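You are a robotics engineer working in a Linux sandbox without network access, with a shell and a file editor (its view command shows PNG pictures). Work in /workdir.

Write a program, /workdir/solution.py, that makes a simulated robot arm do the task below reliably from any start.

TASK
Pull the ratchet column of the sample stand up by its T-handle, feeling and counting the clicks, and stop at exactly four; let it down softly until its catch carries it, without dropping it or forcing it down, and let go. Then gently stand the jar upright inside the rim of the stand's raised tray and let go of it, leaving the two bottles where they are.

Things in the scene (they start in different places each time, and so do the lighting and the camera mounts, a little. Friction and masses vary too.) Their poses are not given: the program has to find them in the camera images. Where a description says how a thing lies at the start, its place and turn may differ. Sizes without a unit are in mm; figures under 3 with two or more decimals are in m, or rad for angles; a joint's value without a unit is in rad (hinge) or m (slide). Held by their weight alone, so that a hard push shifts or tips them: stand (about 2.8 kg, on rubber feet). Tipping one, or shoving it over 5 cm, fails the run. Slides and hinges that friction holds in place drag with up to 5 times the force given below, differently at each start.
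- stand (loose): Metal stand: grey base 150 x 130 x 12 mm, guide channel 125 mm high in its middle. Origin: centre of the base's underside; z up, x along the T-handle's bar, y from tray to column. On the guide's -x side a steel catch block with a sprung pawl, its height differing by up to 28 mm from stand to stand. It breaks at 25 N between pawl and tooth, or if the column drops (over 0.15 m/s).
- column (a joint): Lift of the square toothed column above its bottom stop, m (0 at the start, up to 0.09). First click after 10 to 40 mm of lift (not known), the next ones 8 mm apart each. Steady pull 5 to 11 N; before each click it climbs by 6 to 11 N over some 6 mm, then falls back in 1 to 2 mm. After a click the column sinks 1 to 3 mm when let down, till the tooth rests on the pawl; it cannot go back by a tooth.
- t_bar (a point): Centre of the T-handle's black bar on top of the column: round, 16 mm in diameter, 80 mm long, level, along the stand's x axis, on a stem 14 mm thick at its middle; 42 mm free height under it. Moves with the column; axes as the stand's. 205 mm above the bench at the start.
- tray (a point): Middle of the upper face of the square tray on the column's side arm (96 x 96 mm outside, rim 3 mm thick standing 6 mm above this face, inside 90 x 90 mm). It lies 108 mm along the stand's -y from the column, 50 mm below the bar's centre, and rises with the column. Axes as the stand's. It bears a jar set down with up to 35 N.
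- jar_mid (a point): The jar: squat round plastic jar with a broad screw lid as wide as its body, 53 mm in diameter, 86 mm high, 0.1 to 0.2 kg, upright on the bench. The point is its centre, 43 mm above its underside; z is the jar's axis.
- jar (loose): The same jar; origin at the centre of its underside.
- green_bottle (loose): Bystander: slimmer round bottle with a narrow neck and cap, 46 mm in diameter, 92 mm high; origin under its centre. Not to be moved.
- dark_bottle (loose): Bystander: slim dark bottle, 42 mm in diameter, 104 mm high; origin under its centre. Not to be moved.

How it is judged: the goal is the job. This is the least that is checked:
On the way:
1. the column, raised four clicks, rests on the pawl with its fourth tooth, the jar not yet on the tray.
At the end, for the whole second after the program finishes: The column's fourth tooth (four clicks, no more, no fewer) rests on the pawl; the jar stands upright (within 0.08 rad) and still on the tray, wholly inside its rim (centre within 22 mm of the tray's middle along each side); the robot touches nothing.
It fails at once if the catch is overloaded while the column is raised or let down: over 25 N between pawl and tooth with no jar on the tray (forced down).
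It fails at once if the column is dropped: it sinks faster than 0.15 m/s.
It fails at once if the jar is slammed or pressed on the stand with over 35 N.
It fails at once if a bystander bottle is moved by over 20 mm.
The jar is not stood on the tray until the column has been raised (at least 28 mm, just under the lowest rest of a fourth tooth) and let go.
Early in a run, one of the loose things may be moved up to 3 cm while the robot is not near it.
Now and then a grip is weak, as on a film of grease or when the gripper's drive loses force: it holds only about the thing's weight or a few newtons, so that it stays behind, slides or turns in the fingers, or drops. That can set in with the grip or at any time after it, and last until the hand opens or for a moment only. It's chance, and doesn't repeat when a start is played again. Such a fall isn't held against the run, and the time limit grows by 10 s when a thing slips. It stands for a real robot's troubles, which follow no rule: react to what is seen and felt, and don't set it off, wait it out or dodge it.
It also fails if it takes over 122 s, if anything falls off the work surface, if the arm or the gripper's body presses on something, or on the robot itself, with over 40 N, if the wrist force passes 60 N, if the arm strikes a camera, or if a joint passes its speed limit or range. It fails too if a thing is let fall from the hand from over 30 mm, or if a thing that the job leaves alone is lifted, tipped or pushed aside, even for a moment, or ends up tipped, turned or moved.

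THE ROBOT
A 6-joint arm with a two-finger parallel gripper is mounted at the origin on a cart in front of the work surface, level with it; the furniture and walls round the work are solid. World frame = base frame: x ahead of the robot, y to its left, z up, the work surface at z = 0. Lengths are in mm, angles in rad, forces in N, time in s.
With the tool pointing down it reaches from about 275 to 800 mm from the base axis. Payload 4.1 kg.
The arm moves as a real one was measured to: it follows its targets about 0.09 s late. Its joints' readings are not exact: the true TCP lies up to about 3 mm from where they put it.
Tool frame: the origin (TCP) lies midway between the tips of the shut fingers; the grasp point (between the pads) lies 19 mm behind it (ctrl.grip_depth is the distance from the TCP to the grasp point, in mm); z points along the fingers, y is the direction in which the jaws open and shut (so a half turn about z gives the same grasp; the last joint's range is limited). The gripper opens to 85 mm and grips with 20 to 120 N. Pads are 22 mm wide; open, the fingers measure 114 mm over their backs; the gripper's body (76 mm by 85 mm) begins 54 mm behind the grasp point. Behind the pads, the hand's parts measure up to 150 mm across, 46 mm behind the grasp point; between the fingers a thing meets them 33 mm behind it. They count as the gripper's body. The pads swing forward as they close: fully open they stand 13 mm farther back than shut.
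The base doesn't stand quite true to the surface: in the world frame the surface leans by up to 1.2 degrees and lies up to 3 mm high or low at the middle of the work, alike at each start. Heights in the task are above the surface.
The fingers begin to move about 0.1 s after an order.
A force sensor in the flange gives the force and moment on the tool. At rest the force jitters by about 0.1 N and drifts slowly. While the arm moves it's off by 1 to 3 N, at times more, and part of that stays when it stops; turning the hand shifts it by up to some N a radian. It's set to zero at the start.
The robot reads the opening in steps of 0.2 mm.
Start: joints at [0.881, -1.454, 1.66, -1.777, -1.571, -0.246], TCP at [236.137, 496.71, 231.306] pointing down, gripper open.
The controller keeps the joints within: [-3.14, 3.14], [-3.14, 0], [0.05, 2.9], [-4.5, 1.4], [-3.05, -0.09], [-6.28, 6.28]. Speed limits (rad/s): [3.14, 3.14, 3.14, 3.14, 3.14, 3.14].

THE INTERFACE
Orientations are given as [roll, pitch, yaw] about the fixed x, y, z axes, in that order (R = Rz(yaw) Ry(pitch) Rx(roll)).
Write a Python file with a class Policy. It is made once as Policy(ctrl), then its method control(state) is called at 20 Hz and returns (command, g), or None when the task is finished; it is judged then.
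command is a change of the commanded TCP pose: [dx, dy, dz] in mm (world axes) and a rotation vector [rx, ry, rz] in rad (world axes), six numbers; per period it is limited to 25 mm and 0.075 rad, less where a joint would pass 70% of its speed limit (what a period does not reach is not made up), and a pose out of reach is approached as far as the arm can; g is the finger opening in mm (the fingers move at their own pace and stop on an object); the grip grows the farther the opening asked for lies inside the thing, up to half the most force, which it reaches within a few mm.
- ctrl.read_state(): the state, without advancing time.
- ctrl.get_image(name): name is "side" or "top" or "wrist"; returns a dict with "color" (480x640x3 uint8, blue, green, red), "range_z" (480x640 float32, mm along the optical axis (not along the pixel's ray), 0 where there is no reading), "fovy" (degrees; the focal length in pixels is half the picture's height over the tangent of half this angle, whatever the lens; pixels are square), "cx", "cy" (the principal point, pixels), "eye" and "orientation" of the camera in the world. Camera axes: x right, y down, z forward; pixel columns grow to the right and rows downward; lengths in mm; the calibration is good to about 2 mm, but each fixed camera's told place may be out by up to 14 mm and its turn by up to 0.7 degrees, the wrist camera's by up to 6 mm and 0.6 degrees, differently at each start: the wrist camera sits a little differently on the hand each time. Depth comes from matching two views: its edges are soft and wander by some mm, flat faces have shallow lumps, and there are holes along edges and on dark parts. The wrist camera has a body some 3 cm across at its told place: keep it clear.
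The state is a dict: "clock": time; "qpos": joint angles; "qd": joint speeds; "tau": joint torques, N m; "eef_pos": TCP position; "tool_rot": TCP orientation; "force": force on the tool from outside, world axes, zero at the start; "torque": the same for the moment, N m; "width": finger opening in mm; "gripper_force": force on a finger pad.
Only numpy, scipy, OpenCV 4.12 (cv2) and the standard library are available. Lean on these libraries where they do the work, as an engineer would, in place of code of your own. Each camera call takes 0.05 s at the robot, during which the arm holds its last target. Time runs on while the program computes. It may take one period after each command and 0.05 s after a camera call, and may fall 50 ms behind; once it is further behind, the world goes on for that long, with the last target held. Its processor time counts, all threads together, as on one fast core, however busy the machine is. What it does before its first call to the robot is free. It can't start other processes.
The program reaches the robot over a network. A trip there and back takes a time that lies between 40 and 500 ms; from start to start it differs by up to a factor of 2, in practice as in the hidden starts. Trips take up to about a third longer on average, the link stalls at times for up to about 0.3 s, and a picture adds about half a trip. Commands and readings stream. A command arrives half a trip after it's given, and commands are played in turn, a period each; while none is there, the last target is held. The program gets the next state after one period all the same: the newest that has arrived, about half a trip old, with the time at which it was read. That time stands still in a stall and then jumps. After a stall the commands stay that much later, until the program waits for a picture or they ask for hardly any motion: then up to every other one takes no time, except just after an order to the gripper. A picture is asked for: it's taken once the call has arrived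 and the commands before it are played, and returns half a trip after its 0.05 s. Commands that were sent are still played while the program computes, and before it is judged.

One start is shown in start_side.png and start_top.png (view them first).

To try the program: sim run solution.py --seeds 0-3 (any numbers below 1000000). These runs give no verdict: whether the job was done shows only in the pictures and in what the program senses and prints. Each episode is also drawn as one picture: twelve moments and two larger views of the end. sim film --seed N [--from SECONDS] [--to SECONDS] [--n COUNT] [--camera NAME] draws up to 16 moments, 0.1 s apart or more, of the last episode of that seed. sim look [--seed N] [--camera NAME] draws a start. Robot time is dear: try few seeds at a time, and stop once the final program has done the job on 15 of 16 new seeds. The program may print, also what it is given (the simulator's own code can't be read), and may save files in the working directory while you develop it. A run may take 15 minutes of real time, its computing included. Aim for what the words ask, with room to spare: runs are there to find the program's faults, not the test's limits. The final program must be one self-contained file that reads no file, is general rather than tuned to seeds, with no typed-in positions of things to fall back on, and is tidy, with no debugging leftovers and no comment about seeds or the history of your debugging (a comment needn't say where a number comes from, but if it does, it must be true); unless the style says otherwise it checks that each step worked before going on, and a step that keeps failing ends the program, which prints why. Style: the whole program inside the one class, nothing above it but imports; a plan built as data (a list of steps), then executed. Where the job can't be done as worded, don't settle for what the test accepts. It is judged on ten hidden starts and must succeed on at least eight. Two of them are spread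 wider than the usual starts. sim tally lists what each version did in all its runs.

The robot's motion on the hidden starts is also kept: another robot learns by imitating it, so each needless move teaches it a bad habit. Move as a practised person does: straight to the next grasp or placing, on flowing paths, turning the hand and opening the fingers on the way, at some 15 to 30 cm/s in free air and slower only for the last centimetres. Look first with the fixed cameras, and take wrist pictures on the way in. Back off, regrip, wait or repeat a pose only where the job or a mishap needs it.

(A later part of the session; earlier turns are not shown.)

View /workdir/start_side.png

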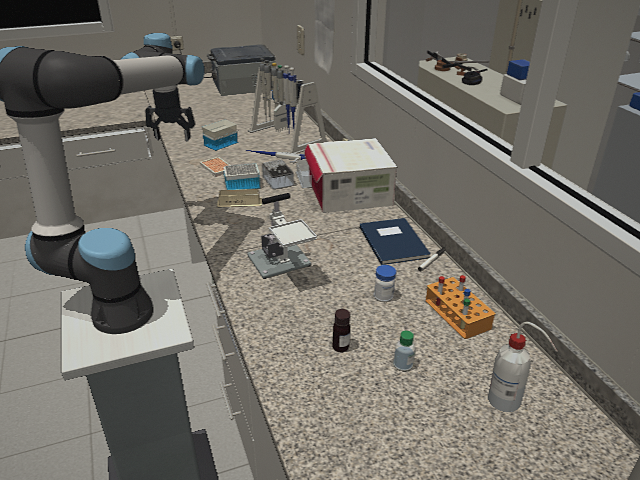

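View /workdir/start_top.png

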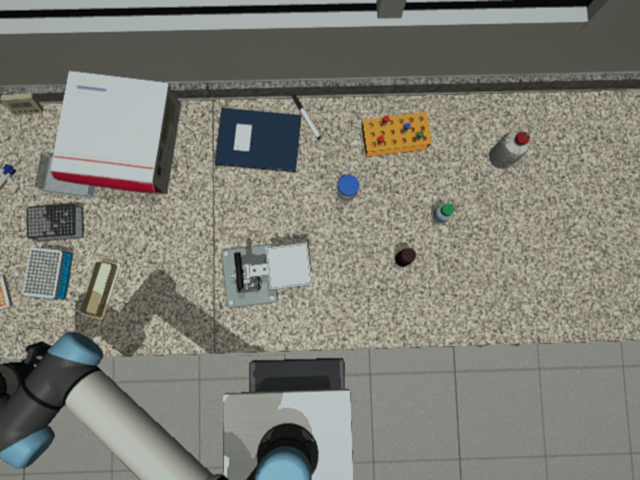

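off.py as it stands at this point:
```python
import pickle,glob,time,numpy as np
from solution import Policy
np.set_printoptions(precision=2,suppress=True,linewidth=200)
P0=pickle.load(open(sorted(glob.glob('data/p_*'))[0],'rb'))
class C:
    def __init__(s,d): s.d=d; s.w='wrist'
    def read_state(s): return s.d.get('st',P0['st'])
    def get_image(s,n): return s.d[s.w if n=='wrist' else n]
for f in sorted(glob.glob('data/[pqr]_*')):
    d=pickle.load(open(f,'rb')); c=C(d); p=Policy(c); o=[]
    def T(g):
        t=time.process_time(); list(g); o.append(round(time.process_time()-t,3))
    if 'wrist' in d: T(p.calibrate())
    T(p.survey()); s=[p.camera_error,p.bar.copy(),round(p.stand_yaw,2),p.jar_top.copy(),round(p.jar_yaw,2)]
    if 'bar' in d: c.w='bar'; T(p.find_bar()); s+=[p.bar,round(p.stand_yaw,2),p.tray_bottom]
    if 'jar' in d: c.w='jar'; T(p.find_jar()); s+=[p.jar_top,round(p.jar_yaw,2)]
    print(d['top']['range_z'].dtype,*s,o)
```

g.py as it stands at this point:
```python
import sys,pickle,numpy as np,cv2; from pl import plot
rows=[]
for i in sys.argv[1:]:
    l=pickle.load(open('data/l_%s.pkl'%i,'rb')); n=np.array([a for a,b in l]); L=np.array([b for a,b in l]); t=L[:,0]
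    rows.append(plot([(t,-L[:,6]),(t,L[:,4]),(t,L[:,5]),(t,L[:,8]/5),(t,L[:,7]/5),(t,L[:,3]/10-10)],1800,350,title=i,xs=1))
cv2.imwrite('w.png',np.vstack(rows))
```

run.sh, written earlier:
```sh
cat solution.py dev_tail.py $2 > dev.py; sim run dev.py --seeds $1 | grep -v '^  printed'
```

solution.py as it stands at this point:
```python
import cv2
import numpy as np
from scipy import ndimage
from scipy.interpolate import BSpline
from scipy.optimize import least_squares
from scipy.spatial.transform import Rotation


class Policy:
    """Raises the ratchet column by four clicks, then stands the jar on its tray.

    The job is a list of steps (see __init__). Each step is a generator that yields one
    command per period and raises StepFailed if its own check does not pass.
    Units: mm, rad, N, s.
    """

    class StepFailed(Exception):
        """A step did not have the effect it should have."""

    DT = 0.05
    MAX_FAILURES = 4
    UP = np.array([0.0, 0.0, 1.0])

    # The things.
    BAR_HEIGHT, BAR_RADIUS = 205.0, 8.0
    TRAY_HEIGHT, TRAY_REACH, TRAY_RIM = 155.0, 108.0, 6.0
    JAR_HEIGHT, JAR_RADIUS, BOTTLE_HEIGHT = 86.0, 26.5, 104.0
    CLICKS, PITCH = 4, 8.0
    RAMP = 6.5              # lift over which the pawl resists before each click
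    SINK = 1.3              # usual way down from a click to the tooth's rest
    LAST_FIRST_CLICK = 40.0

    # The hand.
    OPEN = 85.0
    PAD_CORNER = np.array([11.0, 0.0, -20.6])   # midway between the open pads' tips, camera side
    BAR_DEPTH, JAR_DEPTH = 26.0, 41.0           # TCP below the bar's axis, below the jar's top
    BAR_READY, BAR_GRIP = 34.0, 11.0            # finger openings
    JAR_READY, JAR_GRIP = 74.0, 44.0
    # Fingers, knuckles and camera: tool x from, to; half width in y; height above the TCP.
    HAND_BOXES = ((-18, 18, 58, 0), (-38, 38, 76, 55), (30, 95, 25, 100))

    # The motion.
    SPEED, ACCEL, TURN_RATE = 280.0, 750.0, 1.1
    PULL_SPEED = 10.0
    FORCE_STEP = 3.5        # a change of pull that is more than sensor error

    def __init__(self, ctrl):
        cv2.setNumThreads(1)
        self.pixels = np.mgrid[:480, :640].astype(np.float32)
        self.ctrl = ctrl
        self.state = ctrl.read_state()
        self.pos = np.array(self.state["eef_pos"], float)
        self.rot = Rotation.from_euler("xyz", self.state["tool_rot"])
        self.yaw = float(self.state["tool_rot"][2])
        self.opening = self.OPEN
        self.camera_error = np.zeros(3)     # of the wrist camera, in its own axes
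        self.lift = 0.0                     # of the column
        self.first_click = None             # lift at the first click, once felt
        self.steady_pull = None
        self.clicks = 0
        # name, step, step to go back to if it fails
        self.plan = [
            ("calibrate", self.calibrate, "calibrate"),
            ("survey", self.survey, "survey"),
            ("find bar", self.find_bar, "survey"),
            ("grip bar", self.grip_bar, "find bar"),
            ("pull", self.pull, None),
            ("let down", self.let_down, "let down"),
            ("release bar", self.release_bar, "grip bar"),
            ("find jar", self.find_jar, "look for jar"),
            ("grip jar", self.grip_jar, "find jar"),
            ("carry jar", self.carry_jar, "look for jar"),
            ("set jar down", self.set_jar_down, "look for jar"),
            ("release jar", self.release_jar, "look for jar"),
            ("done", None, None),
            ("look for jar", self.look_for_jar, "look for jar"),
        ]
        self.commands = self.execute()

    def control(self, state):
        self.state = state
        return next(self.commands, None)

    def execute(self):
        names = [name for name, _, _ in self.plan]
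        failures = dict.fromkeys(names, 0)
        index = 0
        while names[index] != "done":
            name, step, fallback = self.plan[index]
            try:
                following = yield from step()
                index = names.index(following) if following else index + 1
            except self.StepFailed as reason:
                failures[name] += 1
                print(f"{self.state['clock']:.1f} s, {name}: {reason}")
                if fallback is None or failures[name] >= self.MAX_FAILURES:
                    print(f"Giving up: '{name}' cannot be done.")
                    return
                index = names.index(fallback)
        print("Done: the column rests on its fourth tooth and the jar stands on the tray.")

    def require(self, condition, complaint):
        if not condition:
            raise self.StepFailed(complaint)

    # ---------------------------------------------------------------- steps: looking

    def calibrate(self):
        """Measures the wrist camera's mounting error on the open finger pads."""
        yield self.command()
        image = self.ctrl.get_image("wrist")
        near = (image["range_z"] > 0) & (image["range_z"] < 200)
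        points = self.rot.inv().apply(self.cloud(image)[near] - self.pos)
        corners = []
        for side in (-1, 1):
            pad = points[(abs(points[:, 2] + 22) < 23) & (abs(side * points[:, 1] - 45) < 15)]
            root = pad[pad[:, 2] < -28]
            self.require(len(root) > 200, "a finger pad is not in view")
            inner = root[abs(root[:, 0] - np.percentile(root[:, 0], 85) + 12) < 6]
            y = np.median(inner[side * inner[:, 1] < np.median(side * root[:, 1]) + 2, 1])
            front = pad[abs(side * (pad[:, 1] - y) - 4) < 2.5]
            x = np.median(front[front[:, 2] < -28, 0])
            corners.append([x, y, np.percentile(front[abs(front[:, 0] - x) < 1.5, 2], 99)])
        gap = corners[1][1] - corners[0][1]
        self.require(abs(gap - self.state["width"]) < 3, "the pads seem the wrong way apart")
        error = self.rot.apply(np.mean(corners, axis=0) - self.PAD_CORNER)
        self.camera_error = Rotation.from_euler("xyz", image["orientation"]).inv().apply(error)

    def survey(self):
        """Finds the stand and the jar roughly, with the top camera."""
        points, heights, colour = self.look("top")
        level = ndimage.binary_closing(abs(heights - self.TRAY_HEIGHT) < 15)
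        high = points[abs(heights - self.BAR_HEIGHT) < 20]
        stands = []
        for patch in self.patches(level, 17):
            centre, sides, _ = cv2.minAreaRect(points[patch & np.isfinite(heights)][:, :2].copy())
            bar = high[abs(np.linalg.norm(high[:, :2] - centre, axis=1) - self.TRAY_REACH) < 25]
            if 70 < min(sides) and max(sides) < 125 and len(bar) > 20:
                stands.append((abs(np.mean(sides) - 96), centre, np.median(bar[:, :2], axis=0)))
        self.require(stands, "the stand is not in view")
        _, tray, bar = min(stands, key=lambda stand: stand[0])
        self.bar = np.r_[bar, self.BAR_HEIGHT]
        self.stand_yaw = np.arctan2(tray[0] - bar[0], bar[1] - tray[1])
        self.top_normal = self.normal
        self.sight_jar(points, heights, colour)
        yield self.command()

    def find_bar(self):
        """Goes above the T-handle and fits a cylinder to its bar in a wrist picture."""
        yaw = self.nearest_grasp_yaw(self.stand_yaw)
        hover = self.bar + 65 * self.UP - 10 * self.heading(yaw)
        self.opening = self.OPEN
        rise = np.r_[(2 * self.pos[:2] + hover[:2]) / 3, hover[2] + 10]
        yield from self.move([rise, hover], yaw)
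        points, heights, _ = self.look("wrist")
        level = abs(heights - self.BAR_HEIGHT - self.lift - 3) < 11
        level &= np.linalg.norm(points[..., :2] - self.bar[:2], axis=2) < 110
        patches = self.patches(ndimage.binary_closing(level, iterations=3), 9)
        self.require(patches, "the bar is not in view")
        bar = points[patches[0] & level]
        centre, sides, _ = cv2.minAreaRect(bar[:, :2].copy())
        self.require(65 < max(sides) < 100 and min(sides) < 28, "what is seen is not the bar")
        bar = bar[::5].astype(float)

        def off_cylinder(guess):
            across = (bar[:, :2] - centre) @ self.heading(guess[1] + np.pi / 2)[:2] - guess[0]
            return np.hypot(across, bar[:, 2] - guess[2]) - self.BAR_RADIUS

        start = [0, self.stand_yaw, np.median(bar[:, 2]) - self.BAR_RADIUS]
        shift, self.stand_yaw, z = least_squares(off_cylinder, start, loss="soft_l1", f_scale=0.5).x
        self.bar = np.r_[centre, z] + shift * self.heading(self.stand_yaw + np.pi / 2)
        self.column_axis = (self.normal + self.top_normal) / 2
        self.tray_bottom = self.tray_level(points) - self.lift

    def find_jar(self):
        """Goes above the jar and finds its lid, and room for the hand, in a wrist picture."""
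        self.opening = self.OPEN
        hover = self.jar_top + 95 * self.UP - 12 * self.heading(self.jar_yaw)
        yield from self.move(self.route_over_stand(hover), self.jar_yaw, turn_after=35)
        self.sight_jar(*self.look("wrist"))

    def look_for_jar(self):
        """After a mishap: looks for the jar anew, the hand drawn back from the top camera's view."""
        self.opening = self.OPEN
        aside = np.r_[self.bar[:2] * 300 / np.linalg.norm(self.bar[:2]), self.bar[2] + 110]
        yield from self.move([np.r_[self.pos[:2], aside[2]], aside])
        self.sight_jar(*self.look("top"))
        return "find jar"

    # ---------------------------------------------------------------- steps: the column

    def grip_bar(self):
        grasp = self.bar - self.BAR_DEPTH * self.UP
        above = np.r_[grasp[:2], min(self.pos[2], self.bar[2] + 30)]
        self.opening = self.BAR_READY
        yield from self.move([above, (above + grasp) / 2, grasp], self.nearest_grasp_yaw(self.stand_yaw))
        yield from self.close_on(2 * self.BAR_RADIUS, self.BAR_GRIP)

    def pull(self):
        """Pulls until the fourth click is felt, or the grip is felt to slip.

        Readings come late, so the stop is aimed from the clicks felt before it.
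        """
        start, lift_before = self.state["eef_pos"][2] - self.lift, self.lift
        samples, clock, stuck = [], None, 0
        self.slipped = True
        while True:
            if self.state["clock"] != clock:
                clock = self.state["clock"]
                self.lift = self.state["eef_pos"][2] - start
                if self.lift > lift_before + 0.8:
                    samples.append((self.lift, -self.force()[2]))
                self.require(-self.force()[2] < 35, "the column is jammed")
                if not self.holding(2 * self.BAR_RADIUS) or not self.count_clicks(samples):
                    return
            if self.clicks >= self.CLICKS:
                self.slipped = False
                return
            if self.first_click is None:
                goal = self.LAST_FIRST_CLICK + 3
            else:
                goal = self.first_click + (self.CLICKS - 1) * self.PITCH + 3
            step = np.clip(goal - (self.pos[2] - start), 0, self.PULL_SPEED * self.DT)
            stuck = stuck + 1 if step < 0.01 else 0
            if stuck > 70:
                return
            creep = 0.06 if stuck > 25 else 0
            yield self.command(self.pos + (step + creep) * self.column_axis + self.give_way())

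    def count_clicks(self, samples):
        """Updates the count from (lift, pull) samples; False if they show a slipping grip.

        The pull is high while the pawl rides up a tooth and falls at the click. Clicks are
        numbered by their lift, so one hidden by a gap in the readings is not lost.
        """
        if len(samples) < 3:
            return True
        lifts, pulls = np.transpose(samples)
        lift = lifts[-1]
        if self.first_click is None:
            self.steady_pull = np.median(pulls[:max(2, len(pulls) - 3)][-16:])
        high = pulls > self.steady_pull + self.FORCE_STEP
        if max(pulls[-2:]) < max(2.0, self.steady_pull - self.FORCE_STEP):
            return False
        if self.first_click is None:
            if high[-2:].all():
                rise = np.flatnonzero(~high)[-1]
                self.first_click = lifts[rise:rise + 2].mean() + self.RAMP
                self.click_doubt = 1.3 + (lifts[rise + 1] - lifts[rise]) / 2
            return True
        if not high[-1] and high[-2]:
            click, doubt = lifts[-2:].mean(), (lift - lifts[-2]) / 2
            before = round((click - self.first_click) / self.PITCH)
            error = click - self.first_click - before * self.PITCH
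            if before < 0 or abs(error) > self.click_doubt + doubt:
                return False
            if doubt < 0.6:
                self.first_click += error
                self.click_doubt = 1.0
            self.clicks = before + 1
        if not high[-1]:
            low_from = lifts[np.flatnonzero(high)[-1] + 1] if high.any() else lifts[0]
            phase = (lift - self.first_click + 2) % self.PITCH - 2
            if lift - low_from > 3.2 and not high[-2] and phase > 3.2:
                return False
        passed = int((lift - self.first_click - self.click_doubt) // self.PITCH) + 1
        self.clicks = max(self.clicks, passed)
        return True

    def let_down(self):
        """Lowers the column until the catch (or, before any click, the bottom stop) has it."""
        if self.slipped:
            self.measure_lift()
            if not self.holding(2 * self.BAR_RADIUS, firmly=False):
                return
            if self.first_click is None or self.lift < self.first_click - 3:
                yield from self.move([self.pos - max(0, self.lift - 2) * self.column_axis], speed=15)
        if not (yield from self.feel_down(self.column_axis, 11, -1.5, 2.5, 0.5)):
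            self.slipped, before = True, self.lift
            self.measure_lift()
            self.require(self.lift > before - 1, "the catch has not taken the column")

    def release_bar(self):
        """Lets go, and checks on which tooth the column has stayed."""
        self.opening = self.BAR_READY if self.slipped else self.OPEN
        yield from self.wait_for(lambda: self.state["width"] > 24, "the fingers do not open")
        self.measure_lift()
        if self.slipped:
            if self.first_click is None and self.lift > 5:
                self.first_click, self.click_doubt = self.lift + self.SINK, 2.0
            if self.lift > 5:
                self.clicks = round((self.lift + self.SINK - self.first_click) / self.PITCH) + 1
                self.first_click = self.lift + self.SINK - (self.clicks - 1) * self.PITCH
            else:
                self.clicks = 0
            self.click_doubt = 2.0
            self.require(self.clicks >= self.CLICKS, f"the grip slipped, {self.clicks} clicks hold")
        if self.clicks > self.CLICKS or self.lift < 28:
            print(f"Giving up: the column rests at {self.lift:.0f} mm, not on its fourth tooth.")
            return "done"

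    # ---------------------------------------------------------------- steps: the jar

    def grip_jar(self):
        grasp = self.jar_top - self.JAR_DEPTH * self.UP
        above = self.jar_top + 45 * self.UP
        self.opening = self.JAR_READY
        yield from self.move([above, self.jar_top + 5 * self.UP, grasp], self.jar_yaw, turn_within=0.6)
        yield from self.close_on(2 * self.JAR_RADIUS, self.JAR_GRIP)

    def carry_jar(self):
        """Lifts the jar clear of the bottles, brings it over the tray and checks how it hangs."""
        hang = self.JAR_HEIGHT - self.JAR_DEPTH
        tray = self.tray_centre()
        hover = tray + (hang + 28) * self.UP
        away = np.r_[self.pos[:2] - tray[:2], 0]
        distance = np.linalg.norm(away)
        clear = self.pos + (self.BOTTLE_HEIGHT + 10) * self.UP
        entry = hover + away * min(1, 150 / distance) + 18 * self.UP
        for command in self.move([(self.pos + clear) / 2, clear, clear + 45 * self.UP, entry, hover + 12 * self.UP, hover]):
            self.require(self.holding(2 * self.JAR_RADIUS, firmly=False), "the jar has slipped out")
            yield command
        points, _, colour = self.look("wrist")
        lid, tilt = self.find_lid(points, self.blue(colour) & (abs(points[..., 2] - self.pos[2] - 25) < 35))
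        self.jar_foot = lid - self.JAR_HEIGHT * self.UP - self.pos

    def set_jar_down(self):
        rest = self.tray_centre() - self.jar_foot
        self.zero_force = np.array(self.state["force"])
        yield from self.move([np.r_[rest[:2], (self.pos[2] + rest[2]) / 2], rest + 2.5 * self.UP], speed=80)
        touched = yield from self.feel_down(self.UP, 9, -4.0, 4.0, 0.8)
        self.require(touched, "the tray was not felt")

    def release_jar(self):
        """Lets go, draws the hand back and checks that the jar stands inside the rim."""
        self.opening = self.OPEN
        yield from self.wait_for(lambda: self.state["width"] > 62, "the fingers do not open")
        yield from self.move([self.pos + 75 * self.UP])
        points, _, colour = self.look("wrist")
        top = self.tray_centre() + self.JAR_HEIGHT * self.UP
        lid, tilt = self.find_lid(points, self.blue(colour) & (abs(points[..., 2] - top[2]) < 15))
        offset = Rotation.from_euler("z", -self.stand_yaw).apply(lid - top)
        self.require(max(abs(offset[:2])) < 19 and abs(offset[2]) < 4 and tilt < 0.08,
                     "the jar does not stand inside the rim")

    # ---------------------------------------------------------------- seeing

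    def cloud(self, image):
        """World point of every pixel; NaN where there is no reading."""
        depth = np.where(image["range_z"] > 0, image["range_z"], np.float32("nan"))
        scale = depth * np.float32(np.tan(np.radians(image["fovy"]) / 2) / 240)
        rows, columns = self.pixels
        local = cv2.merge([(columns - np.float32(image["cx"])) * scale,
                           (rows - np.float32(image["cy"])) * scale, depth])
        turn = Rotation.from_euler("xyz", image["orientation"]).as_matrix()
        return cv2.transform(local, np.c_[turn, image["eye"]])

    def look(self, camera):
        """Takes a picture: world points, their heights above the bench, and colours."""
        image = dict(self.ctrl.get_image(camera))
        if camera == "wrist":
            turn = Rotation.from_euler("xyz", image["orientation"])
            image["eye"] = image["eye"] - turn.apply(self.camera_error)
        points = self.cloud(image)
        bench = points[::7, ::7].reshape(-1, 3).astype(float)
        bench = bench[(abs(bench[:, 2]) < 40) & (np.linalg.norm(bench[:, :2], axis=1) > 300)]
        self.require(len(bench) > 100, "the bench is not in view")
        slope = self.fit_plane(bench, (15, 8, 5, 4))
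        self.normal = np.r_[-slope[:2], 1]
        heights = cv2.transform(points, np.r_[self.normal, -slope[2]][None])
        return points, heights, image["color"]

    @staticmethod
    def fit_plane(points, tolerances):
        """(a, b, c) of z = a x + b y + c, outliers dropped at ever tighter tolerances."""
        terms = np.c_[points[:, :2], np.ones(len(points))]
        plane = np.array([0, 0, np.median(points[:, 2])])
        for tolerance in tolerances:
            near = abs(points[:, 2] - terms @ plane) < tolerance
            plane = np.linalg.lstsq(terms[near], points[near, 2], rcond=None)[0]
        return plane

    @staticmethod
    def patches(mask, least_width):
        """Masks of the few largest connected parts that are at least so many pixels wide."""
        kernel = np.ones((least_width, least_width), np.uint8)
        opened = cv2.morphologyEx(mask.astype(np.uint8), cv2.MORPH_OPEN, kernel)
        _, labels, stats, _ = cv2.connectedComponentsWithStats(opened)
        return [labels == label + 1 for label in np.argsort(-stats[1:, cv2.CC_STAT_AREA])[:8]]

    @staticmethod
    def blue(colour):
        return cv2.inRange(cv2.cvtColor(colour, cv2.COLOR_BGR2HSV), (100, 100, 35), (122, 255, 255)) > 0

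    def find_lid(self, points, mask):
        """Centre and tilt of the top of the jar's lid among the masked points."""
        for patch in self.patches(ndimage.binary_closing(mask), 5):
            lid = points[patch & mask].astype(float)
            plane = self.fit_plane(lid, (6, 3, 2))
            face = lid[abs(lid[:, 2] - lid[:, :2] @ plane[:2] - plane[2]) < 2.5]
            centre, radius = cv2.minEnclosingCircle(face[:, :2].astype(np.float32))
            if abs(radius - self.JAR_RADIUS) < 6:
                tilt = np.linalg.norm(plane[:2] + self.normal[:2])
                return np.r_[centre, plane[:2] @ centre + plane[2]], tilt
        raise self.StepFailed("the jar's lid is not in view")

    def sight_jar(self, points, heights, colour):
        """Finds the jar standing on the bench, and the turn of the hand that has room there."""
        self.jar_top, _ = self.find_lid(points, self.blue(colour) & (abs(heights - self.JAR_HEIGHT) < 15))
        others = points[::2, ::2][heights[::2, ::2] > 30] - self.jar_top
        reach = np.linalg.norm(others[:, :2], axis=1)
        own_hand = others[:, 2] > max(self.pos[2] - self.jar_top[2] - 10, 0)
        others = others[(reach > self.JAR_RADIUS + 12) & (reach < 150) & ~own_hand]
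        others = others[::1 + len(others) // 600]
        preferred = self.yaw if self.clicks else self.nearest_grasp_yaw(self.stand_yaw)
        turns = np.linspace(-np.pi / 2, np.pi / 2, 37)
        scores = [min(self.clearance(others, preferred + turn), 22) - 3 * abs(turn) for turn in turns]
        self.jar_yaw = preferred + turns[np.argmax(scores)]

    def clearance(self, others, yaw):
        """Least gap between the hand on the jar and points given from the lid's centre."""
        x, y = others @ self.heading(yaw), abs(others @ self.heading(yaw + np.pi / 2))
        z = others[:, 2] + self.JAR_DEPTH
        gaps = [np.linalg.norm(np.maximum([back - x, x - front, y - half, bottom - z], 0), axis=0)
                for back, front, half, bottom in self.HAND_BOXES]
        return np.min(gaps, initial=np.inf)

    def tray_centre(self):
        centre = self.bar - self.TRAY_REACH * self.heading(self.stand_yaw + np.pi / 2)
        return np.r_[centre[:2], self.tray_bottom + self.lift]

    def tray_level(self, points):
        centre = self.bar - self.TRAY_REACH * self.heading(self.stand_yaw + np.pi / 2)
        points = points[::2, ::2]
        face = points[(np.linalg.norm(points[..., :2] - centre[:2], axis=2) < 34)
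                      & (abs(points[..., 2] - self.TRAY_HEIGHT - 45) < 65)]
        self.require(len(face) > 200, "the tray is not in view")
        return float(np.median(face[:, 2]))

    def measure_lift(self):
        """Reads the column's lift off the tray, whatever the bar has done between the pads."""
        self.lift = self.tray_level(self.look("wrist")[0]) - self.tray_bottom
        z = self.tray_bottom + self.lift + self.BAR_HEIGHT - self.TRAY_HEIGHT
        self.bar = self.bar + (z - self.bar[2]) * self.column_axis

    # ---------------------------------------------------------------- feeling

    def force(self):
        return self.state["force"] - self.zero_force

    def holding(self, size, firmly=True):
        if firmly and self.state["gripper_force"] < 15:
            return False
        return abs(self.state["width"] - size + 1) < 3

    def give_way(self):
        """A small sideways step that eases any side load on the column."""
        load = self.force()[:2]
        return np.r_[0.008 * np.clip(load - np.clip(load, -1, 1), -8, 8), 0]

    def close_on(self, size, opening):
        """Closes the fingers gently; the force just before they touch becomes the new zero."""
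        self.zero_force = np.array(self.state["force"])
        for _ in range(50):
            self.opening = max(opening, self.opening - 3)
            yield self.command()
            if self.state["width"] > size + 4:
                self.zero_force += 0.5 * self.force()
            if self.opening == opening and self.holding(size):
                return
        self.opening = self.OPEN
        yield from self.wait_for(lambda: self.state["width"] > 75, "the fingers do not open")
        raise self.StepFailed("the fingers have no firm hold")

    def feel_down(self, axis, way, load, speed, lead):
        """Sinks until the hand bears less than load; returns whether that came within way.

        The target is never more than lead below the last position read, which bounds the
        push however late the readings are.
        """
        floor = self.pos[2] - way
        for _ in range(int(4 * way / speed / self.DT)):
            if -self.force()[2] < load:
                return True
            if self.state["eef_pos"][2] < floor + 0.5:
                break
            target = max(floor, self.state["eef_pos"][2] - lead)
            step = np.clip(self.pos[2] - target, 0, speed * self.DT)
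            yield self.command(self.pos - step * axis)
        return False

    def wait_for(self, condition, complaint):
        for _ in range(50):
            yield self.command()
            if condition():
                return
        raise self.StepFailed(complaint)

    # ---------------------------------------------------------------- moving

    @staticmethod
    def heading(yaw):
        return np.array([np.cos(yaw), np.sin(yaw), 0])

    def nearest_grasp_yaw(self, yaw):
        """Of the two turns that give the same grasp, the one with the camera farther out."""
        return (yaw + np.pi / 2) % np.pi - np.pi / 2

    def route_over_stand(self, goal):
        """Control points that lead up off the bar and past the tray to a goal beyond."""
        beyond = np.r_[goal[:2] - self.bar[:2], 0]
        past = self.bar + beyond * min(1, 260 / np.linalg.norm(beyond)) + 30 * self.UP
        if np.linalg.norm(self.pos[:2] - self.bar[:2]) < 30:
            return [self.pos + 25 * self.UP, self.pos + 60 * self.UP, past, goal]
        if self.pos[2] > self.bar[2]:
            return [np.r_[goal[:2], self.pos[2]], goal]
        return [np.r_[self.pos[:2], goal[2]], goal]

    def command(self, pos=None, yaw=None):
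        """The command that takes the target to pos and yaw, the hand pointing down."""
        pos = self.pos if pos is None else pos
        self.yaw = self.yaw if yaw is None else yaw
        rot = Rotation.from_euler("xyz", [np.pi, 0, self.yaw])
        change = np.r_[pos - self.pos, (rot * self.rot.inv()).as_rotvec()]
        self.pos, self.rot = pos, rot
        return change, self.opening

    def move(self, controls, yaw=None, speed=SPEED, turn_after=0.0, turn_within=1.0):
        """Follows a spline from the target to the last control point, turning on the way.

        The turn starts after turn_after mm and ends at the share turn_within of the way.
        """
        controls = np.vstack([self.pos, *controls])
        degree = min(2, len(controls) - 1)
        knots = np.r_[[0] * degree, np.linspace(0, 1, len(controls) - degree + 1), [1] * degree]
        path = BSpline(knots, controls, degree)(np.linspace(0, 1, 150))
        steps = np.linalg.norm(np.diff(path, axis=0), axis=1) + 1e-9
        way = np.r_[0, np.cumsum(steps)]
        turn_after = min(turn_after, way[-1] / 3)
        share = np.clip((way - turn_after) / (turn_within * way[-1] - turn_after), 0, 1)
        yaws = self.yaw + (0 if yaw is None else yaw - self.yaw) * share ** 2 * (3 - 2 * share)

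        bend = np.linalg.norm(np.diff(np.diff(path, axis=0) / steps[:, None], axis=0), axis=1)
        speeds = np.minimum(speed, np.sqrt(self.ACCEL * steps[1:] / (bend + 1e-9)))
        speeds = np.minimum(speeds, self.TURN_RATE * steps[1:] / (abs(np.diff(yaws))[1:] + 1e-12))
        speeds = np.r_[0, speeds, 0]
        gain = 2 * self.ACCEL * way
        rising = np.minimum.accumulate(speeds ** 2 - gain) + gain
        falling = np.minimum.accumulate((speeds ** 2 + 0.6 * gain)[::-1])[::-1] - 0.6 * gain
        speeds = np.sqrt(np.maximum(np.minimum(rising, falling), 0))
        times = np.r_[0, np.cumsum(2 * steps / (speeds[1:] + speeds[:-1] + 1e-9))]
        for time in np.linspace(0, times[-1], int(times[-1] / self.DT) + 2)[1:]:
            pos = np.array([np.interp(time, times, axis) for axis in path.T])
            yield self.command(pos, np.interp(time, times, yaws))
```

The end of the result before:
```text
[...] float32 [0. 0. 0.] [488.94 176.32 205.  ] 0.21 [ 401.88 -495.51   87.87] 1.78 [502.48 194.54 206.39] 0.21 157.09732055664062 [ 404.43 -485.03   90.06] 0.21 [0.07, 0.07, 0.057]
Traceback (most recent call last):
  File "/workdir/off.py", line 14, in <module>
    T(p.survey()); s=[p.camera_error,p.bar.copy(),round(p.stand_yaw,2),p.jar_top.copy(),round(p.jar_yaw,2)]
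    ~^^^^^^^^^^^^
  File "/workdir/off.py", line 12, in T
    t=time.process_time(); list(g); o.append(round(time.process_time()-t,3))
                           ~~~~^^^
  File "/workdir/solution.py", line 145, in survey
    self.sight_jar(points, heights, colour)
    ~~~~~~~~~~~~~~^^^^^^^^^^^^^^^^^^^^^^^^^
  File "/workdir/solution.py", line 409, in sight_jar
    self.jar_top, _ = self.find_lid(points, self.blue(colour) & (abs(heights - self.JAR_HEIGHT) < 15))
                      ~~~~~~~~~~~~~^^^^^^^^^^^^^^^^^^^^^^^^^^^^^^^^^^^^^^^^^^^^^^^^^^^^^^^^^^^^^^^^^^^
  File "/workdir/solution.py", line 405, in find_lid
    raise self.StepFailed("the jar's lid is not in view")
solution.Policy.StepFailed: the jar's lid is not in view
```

```bash
cd /workdir; python3 - <<'E'
s=open('solution.py').read()
s=s.replace('''        self.normal = np.r_[-slope[:2], 1]
''','''        self.normal = np.r_[-slope[:2], 1]
        self.depth_error = 2.5 if camera == "wrist" else 8.0
''')
s=s.replace('''            plane = self.fit_plane(lid, (6, 3, 2))
            face = lid[abs(lid[:, 2] - lid[:, :2] @ plane[:2] - plane[2]) < 2.5]''','''            plane = self.fit_plane(lid, self.depth_error * np.array([2.4, 1.2, 0.8]))
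            face = lid[abs(lid[:, 2] - lid[:, :2] @ plane[:2] - plane[2]) < self.depth_error]''')
s=s.replace("if abs(radius - self.JAR_RADIUS) < 6:","if abs(radius - self.JAR_RADIUS) < 3 + self.depth_error / 2:")
s=s.replace('''        others = points[::2, ::2][heights[::2, ::2] > 30] - self.jar_top
''','''        solid = cv2.erode((heights > 30).astype(np.uint8), np.ones((3, 3), np.uint8)) > 0
        others = points[solid] - self.jar_top
''').replace("self.JAR_RADIUS + 12","self.JAR_RADIUS + 18")
open('solution.py','w').write(s)
E
python3 off.py
```

```text
float32 [-0.91 -0.4  -2.66] [480.77 132.51 205.  ] 0.09 [ 541.58 -215.77   90.12] 0.09 [0.03, 0.087]
float32 [-5.21  1.95 -0.  ] [530.27 116.7  205.  ] 0.38 [ 560.55 -159.33   79.1 ] 1.26 [0.022, 0.08]
float32 [ 0.9   2.92 -0.7 ] [589.3  125.96 205.  ] -0.36 [ 515.48 -269.3    79.86] -0.36 [0.02, 0.078]
float32 [-0.37  3.22  1.59] [559.16 170.6  205.  ] -0.3 [ 616.38 -241.03   84.97] -0.3 [0.018, 0.075]
float32 [-1.11 -2.83  3.95] [565.74 219.66 205.  ] -0.28 [ 439.82 -405.25   71.18] -0.28 [0.021, 0.074]
float32 [ 0.28 -5.29  1.84] [608.3   18.72 205.  ] -0.11 [ 589.1  -322.84   70.17] -1.15 [0.03, 0.125]
float32 [0. 0. 0.] [427.37 169.25 205.  ] -0.05 [ 515.9  -459.81   91.15] -0.05 [429.69 177.06 209.61] -0.08 159.418701171875 [ 519.51 -457.11   90.66] -0.08 [0.077, 0.069, 0.07]
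float32 [0. 0. 0.] [479.89  54.56 205.  ] 0.26 [ 605.57 -190.21   79.1 ] 0.26 [456.87  69.5  207.4 ] 0.2 157.8238525390625 [ 596.3  -196.55   87.45] 1.25 [0.077, 0.072, 0.064]
float32 [0. 0. 0.] [544.59 150.61 205.  ] -0.14 [ 594.34 -199.89   80.84] -0.14 [547.94 152.26 206.03] -0.18 156.8003692626953 [ 618.21 -188.05   86.64] -1.22 [0.085, 0.073, 0.067]
float32 [0. 0. 0.] [488.94 176.32 205.  ] 0.21 [ 404.42 -495.41   87.65] 0.21 [502.48 194.54 206.39] 0.21 157.09732055664062 [ 404.43 -485.03   90.06] 0.74 [0.08, 0.075, 0.068]
float32 [0. 0. 0.] [486.21 -10.4  205.  ] -0.2 [ 562.11 -252.13   78.03] -0.2 [491.23  -6.82 202.74] -0.24 152.6539306640625 [0.088, 0.077]
float32 [0. 0. 0.] [437.91 234.95 205.  ] -0.18 [ 654.57 -207.47   73.1 ] -0.18 [462.63 236.46 209.68] -0.22 159.69252014160156 [0.098, 0.095]
float32 [0. 0. 0.] [569.    36.46 205.  ] -0.29 [ 459.42 -348.21   78.7 ] -0.29 [591.14  18.46 202.18] -0.32 153.60205078125 [0.093, 0.079]
float32 [0. 0. 0.] [468.16 175.69 205.  ] -0.16 [ 496.78 -231.13   85.24] -0.16 [454.9  167.3  208.17] -0.16 159.08255004882812 [0.085, 0.075]
```

```bash
cd /workdir; python3 - <<'E'
s=open('solution.py').read()
a=s.index("        self.jar_top, _ = self.find_lid(points, self.blue(colour) & (abs(heights"); b=s.index("        others = others[::1 +")
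s=s[:a]+'''        lid = self.blue(colour) & (abs(heights - self.JAR_HEIGHT) < 15)
        self.jar_top, _ = self.find_lid(points, lid)
        # Depth smears round the lid and the hand: leave out a margin of pixels with them.
        ignored = cv2.dilate((lid | (points[..., 2] > self.pos[2])).astype(np.uint8),
                             np.ones((int(40 / self.depth_error),) * 2, np.uint8))
        others = points[(heights > 30) & (ignored == 0)] - self.jar_top
        reach = np.linalg.norm(others[:, :2], axis=1)
        others = others[(reach > self.JAR_RADIUS + 18) & (reach < 150)]
'''+s[b:]
open('solution.py','w').write(s)
E
python3 off.py | cut -c 9-; bash run.sh 10-13
```

```text
[-0.91 -0.4  -2.66] [480.77 132.51 205.  ] 0.09 [ 541.58 -215.77   90.12] 0.09 [0.036, 0.101]
[-5.21  1.95 -0.  ] [530.27 116.7  205.  ] 0.38 [ 560.55 -159.33   79.1 ] 1.26 [0.026, 0.08]
[ 0.9   2.92 -0.7 ] [589.3  125.96 205.  ] -0.36 [ 515.48 -269.3    79.86] -0.36 [0.017, 0.074]
[-0.37  3.22  1.59] [559.16 170.6  205.  ] -0.3 [ 616.38 -241.03   84.97] -0.3 [0.022, 0.08]
[-1.11 -2.83  3.95] [565.74 219.66 205.  ] -0.28 [ 439.82 -405.25   71.18] -0.9 [0.025, 0.085]
[ 0.28 -5.29  1.84] [608.3   18.72 205.  ] -0.11 [ 589.1  -322.84   70.17] -1.15 [0.027, 0.128]
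[0. 0. 0.] [427.37 169.25 205.  ] -0.05 [ 515.9  -459.81   91.15] -0.05 [429.69 177.06 209.61] -0.08 159.418701171875 [ 519.51 -457.11   90.66] -0.08 [0.103, 0.084, 0.075]
[0. 0. 0.] [479.89  54.56 205.  ] 0.26 [ 605.57 -190.21   79.1 ] 0.26 [456.87  69.5  207.4 ] 0.2 157.8238525390625 [ 596.3  -196.55   87.45] 0.2 [0.092, 0.081, 0.064]
[0. 0. 0.] [544.59 150.61 205.  ] -0.14 [ 594.34 -199.89   80.84] -0.14 [547.94 152.26 206.03] -0.18 156.8003692626953 [ 618.21 -188.05   86.64] -0.18 [0.083, 0.077, 0.064]
[0. 0. 0.] [488.94 176.32 205.  ] 0.21 [ 404.42 -495.41   87.65] -1.01 [502.48 194.54 206.39] 0.21 157.09732055664062 [ 404.43 -485.03   90.06] 0.21 [0.079, 0.07, 0.065]
[0. 0. 0.] [486.21 -10.4  205.  ] -0.2 [ 562.11 -252.13   78.03] -0.2 [491.23  -6.82 202.74] -0.24 152.6539306640625 [0.084, 0.076]
[0. 0. 0.] [437.91 234.95 205.  ] -0.18 [ 654.57 -207.47   73.1 ] -0.18 [462.63 236.46 209.68] -0.22 159.69252014160156 [0.087, 0.078]
[0. 0. 0.] [569.    36.46 205.  ] -0.29 [ 459.42 -348.21   78.7 ] -0.29 [591.14  18.46 202.18] -0.32 153.60205078125 [0.085, 0.082]
[0. 0. 0.] [468.16 175.69 205.  ] -0.16 [ 496.78 -231.13   85.24] -0.16 [454.9  167.3  208.17] -0.16 159.08255004882812 [0.081, 0.074]
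seed 10: ran (26.71 s)
  peaks (forces smoothed over 0.04 s; joint_speed as a share of its limit): {'wrist_N': 18.04, 'joint_speed': 0.22}
    pull t 11.3 first 25.6 clicks 4 lift 50.0 steady 10.8 slip False gf 59
    release bar t 14.5 first 25.6 clicks 4 lift 48.3 steady 10.8 slip False gf 0
    tilt in hand 0.022
    foot [ -0.9  -0.1 -43.8] jar [ 553. -247.   86.] yaw -0.14 bar [493. -12. 253.] -0.23
    contact err 1.9
    final [ 0.8  0.6 86.3] tilt 0.021
    Done: the column rests on its fourth tooth and the jar stands on the tray.
    77529567 calibrate 0.0 | survey 0.9 | find bar 3.5 | grip bar 5.7 | pull 11.3 | let down 13.9 | release bar 14.5 | find jar 17.0 | grip jar 19.4 | carry jar 21.4 | set jar down 23.4 | release jar 24.7
seed 11: ran (26.69 s)
  peaks (forces smoothed over 0.04 s; joint_speed as a share of its limit): {'wrist_N': 19.8, 'joint_speed': 0.21}
    pull t 10.5 first 15.7 clicks 4 lift 40.1 steady 12.7 slip False gf 59
    release bar t 13.0 first 15.7 clicks 4 lift 38.2 steady 12.7 slip False gf 0
    tilt in hand 0.022
    foot [ -0.7  -0.6 -43.7] jar [ 477. -351.   87.] yaw -0.3 bar [597.  17. 244.] -0.33
    contact err 0.4
    final [ 0.8  0.4 84.8] tilt 0.028
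    Done: the column rests on its fourth tooth and the jar stands on the tray.
    296955435 calibrate 0.0 | survey 1.0 | find bar 3.5 | grip bar 5.9 | pull 10.5 | let down 12.4 | release bar 13.0 | find jar 15.9 | grip jar 18.4 | carry jar 20.7 | set jar down 23.4 | release jar 24.7
seed 12: ran (26.56 s)
  peaks (forces smoothed over 0.04 s; joint_speed as a share of its limit): {'wrist_N': 17.85, 'joint_speed': 0.22}
    pull t 10.1 first 20.8 clicks 4 lift 45.2 steady 10.4 slip False gf 59
    release bar t 12.8 first 20.8 clicks 4 lift 43.4 steady 10.4 slip False gf 0
    tilt in hand 0.029
    foot [ -0.    0.1 -44. ] jar [ 655. -220.   86.] yaw -0.18 bar [460. 235. 250.] -0.22
    contact err 1.7
    final [ 0.5  0.5 86.3] tilt 0.03
    Done: the column rests on its fourth tooth and the jar stands on the tray.
    822547542 calibrate 0.0 | survey 0.9 | find bar 2.9 | grip bar 5.1 | pull 10.1 | let down 12.3 | release bar 12.8 | find jar 16.1 | grip jar 18.4 | carry jar 21.2 | set jar down 23.4 | release jar 24.6
seed 13: ran (24.37 s)
  peaks (forces smoothed over 0.04 s; joint_speed as a share of its limit): {'wrist_N': 18.6, 'joint_speed': 0.21}
    pull t 8.9 first 13.0 clicks 4 lift 37.2 steady 11.7 slip False gf 59
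    release bar t 11.5 first 13.0 clicks 4 lift 36.0 steady 11.7 slip False gf 0
    tilt in hand 0.024
    foot [ -1.7  -0.4 -44.2] jar [ 503. -261.   87.] yaw -0.17 bar [456. 169. 243.] -0.16
    contact err 0.8
    final [ 1.   0.3 85.2] tilt 0.024
    Done: the column rests on its fourth tooth and the jar stands on the tray.
    559261422 calibrate 0.0 | survey 0.7 | find bar 2.8 | grip bar 4.6 | pull 8.9 | let down 11.0 | release bar 11.5 | find jar 14.3 | grip jar 16.5 | carry jar 19.0 | set jar down 21.1 | release jar 22.5
seed 10 drawn, picture: /workdir/pics/film_22_10.png
seed 11 drawn, picture: /workdir/pics/film_22_11.png
seed 12 drawn, picture: /workdir/pics/film_22_12.png
seed 13 drawn, picture: /workdir/pics/film_22_13.png
4 run
```

```bash
cd /workdir; python3 g.py 77529567 296955435 822547542 559261422
```

View /workdir/w.png

View /workdir/pics/film_22_11.png

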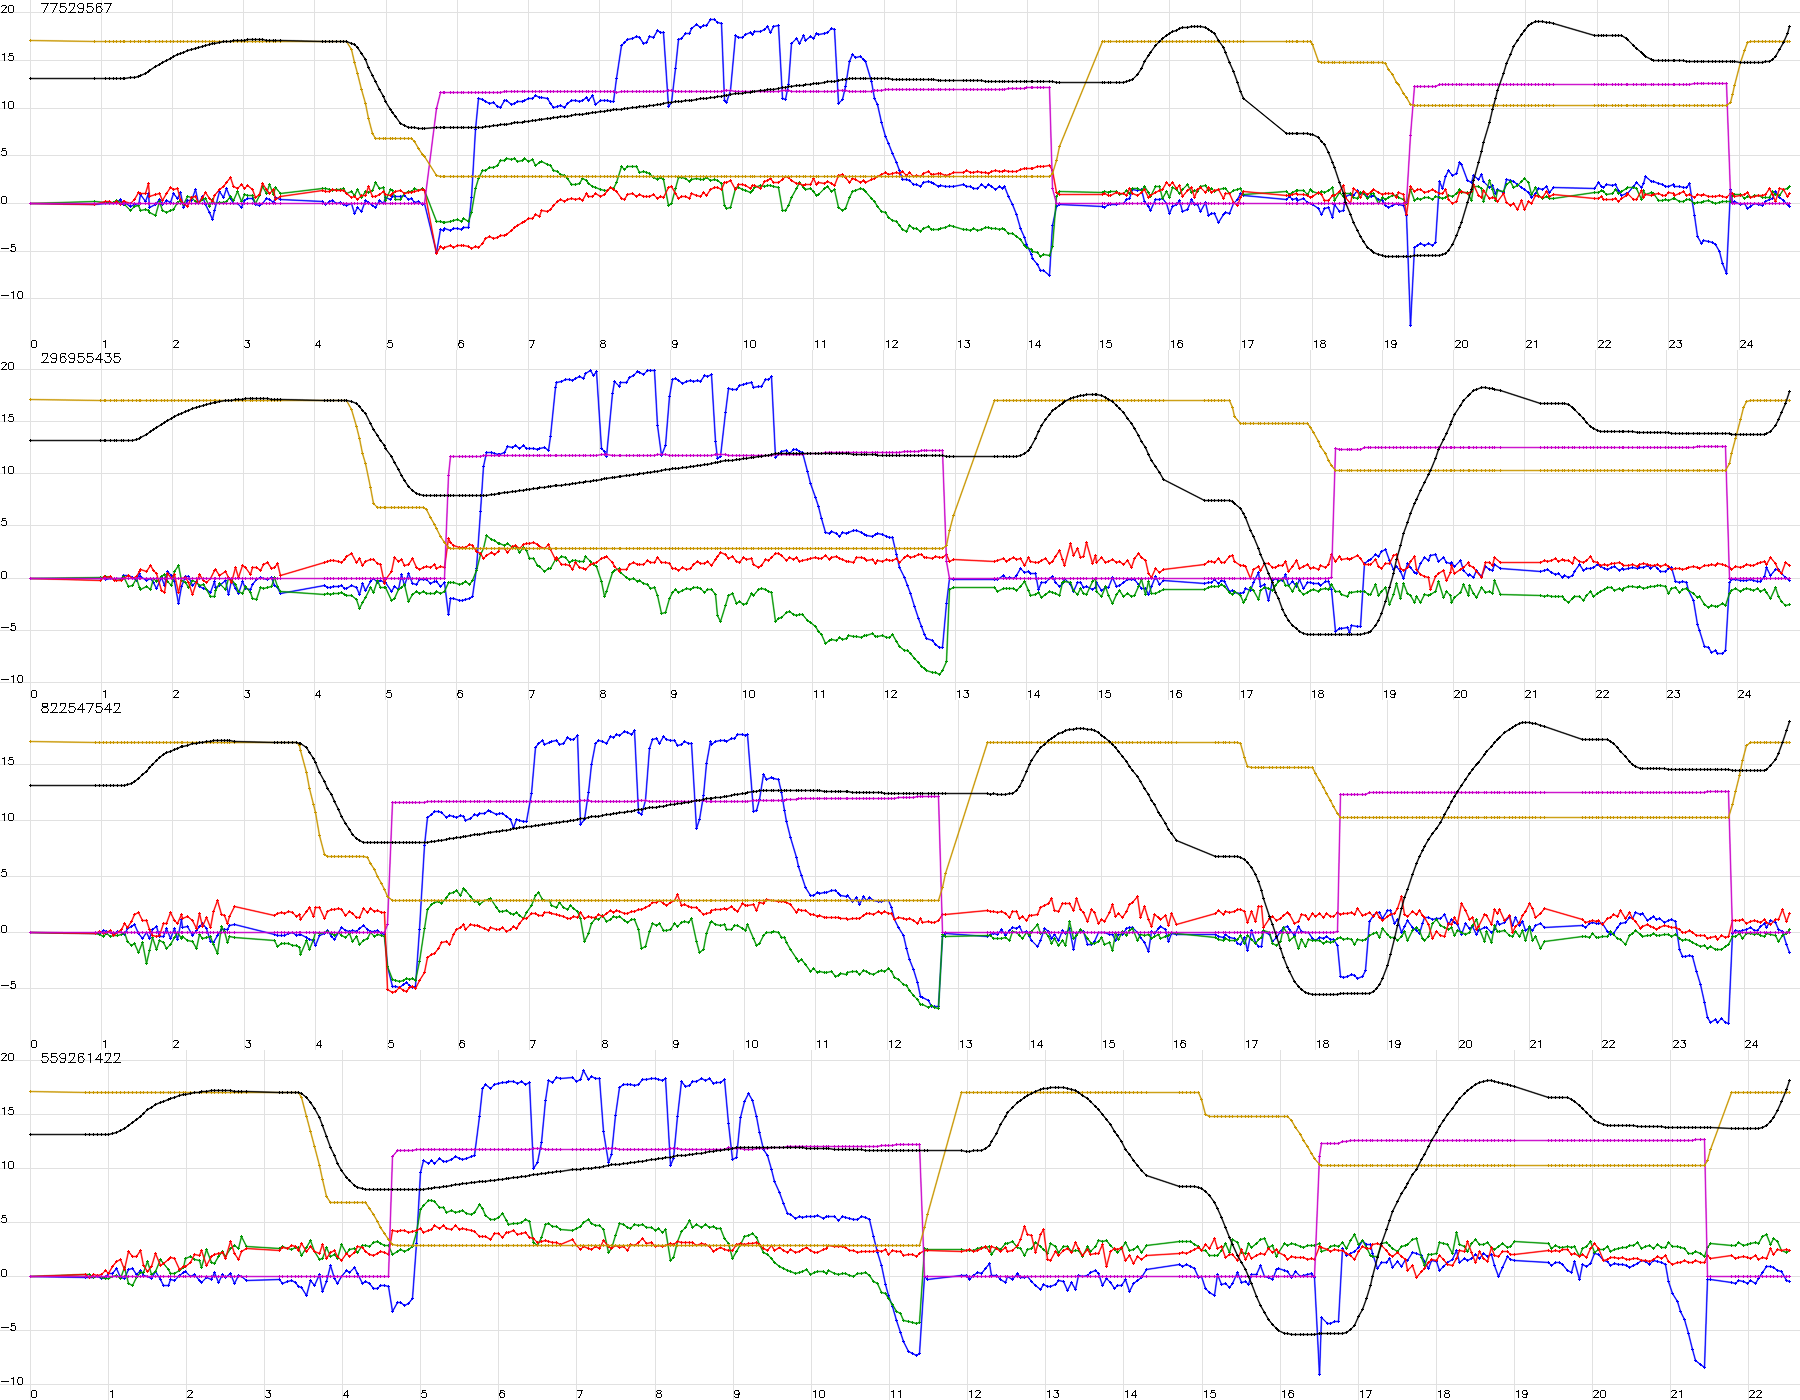

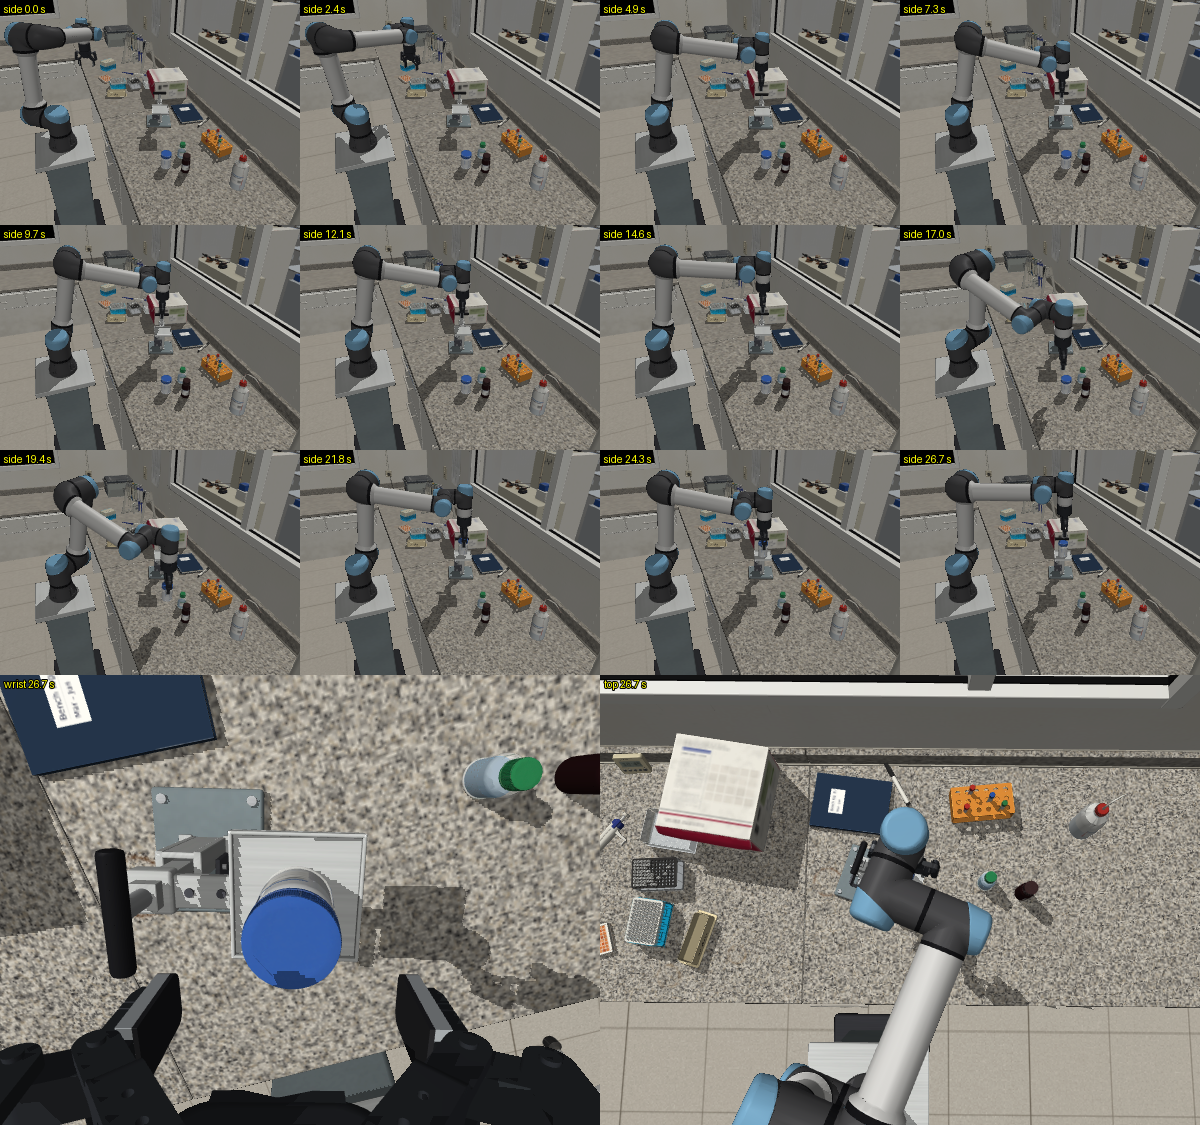

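```bash
cd /workdir; sed -i 's|yield self.command(self.pos - step \* axis)|yield self.command(self.pos - step * axis + self.give_way())|' solution.py; bash run.sh 20-27 | grep -v drawn
```

```text
seed 20: ran (37.98 s)
  peaks (forces smoothed over 0.04 s; joint_speed as a share of its limit): {'wrist_N': 19.92, 'joint_speed': 0.22}
    pull t 11.0 first 23.9 clicks 4 lift 48.5 steady 23.2 slip False gf 59
    release bar t 25.3 first 23.9 clicks 4 lift 45.5 steady 23.2 slip False gf 3
    tilt in hand 0.027
    foot [  0.5  -0.7 -43.8] jar [ 514. -242.   87.] yaw 0.04 bar [501.  54. 252.] 0.03
    contact err 1.6
    final [ 0.  1. 86.] tilt 0.025
    Done: the column rests on its fourth tooth and the jar stands on the tray.
    740373942 calibrate 0.0 | survey 0.9 | find bar 3.3 | grip bar 5.6 | pull 11.0 | let down 24.8 | release bar 25.3 | find jar 28.0 | grip jar 30.4 | carry jar 32.4 | set jar down 34.7 | release jar 35.9
seed 21: ran (27.07 s)
  peaks (forces smoothed over 0.04 s; joint_speed as a share of its limit): {'wrist_N': 19.9, 'joint_speed': 0.21}
    pull t 10.5 first 28.6 clicks 4 lift 52.9 steady 13.1 slip False gf 59
    release bar t 12.8 first 28.6 clicks 4 lift 51.7 steady 13.1 slip False gf 0
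    tilt in hand 0.031
    foot [ -0.6  -0.4 -43.7] jar [ 425. -472.   88.] yaw -0.24 bar [485. 186. 258.] -0.28
    contact err 0.8
    final [ 0.6  0.  85.1] tilt 0.03
    Done: the column rests on its fourth tooth and the jar stands on the tray.
    230154377 calibrate 0.0 | survey 0.7 | find bar 2.8 | grip bar 4.7 | pull 10.5 | let down 12.4 | release bar 12.8 | find jar 16.5 | grip jar 18.7 | carry jar 22.0 | set jar down 24.1 | release jar 25.3
seed 22: stopped at 4.23 s: the force at the wrist passed 60 N (4.23 s)
  peaks (forces smoothed over 0.04 s; joint_speed as a share of its limit): {'wrist_N': 61.32, 'joint_speed': 0.18}
seed 23: ran (25.73 s)
  peaks (forces smoothed over 0.04 s; joint_speed as a share of its limit): {'wrist_N': 19.34, 'joint_speed': 0.21}
    pull t 10.8 first 29.4 clicks 4 lift 53.6 steady 12.5 slip False gf 59
    release bar t 13.3 first 29.4 clicks 4 lift 52.2 steady 12.5 slip False gf 0
    tilt in hand 0.024
    foot [  0.   -0.4 -44.3] jar [ 545. -215.   88.] yaw -0.48 bar [613. 206. 259.] -0.26
    contact err 0.6
    final [ 0.6 -0.  85.3] tilt 0.019
    Done: the column rests on its fourth tooth and the jar stands on the tray.
    264771107 calibrate 0.0 | survey 0.7 | find bar 2.9 | grip bar 4.7 | pull 10.8 | let down 12.7 | release bar 13.3 | find jar 16.3 | grip jar 18.3 | carry jar 20.8 | set jar down 22.9 | release jar 24.0
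seed 24: ran (27.13 s)
  peaks (forces smoothed over 0.04 s; joint_speed as a share of its limit): {'wrist_N': 17.05, 'joint_speed': 0.24}
    3.0 s, find bar: what is seen is not the bar
    pull t 11.8 first 27.2 clicks 4 lift 51.5 steady 10.0 slip False gf 59
    release bar t 14.2 first 27.2 clicks 4 lift 49.7 steady 10.0 slip False gf 0
    tilt in hand 0.03
    foot [ -1.2  -0.  -44.4] jar [ 409. -360.   88.] yaw -0.16 bar [638. 118. 254.] 0.01
    contact err 1.4
    final [ 1.   0.8 86.1] tilt 0.027
    Done: the column rests on its fourth tooth and the jar stands on the tray.
    531036082 calibrate 0.0 | survey 0.7 | find bar 3.0 | survey 3.7 | find bar 4.3 | grip bar 6.2 | pull 11.8 | let down 13.8 | release bar 14.2 | find jar 17.4 | grip jar 19.4 | carry jar 22.3 | set jar down 24.3 | release jar 25.4
seed 25: ran (34.25 s)
  peaks (forces smoothed over 0.04 s; joint_speed as a share of its limit): {'wrist_N': 18.66, 'joint_speed': 0.21}
    pull t 10.0 first 11.6 clicks 4 lift 36.0 steady 11.2 slip False gf 59
    release bar t 12.9 first 11.6 clicks 4 lift 33.8 steady 11.2 slip False gf 0
    18.6 s, carry jar: the jar has slipped out
    tilt in hand 0.009
    foot [  1.1  -1.  -44.1] jar [ 590. -264.   87.] yaw -0.76 bar [523. -51. 240.] -0.08
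    29.1 s, set jar down: the tray was not felt
    30.6 s, look for jar: the jar's lid is not in view
    31.2 s, look for jar: the jar's lid is not in view
    31.8 s, look for jar: the jar's lid is not in view
    32.3 s, look for jar: the jar's lid is not in view
    Giving up: 'look for jar' cannot be done.
    873852706 calibrate 0.0 | survey 0.9 | find bar 3.6 | grip bar 5.8 | pull 10.0 | let down 12.4 | release bar 12.9 | find jar 15.4 | grip jar 17.8 | carry jar 18.6 | look for jar 20.7 | find jar 23.3 | grip jar 25.7 | carry jar 27.7 | set jar down 29.1 | look for jar 30.6 | look for jar 31.2 | look for jar 31.8 | look for jar 32.3
seed 26: ran (26.52 s)
  peaks (forces smoothed over 0.04 s; joint_speed as a share of its limit): {'wrist_N': 16.25, 'joint_speed': 0.2}
    pull t 11.4 first 33.9 clicks 4 lift 58.1 steady 9.0 slip False gf 59
    release bar t 13.8 first 33.9 clicks 4 lift 57.0 steady 9.0 slip False gf 0
    tilt in hand 0.022
    foot [ -0.5  -0.7 -43.6] jar [ 469. -398.   87.] yaw 0.06 bar [492.  53. 262.] 0.15
    contact err 1.7
    final [ 0.5  1.1 86.1] tilt 0.024
    Done: the column rests on its fourth tooth and the jar stands on the tray.
    963804224 calibrate 0.0 | survey 0.8 | find bar 3.2 | grip bar 5.1 | pull 11.4 | let down 13.4 | release bar 13.8 | find jar 16.9 | grip jar 19.1 | carry jar 21.7 | set jar down 23.5 | release jar 24.7
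seed 27: stopped at 4.43 s: the force at the wrist passed 60 N (4.43 s)
  peaks (forces smoothed over 0.04 s; joint_speed as a share of its limit): {'wrist_N': 68.81, 'joint_speed': 0.19}
8 run
```

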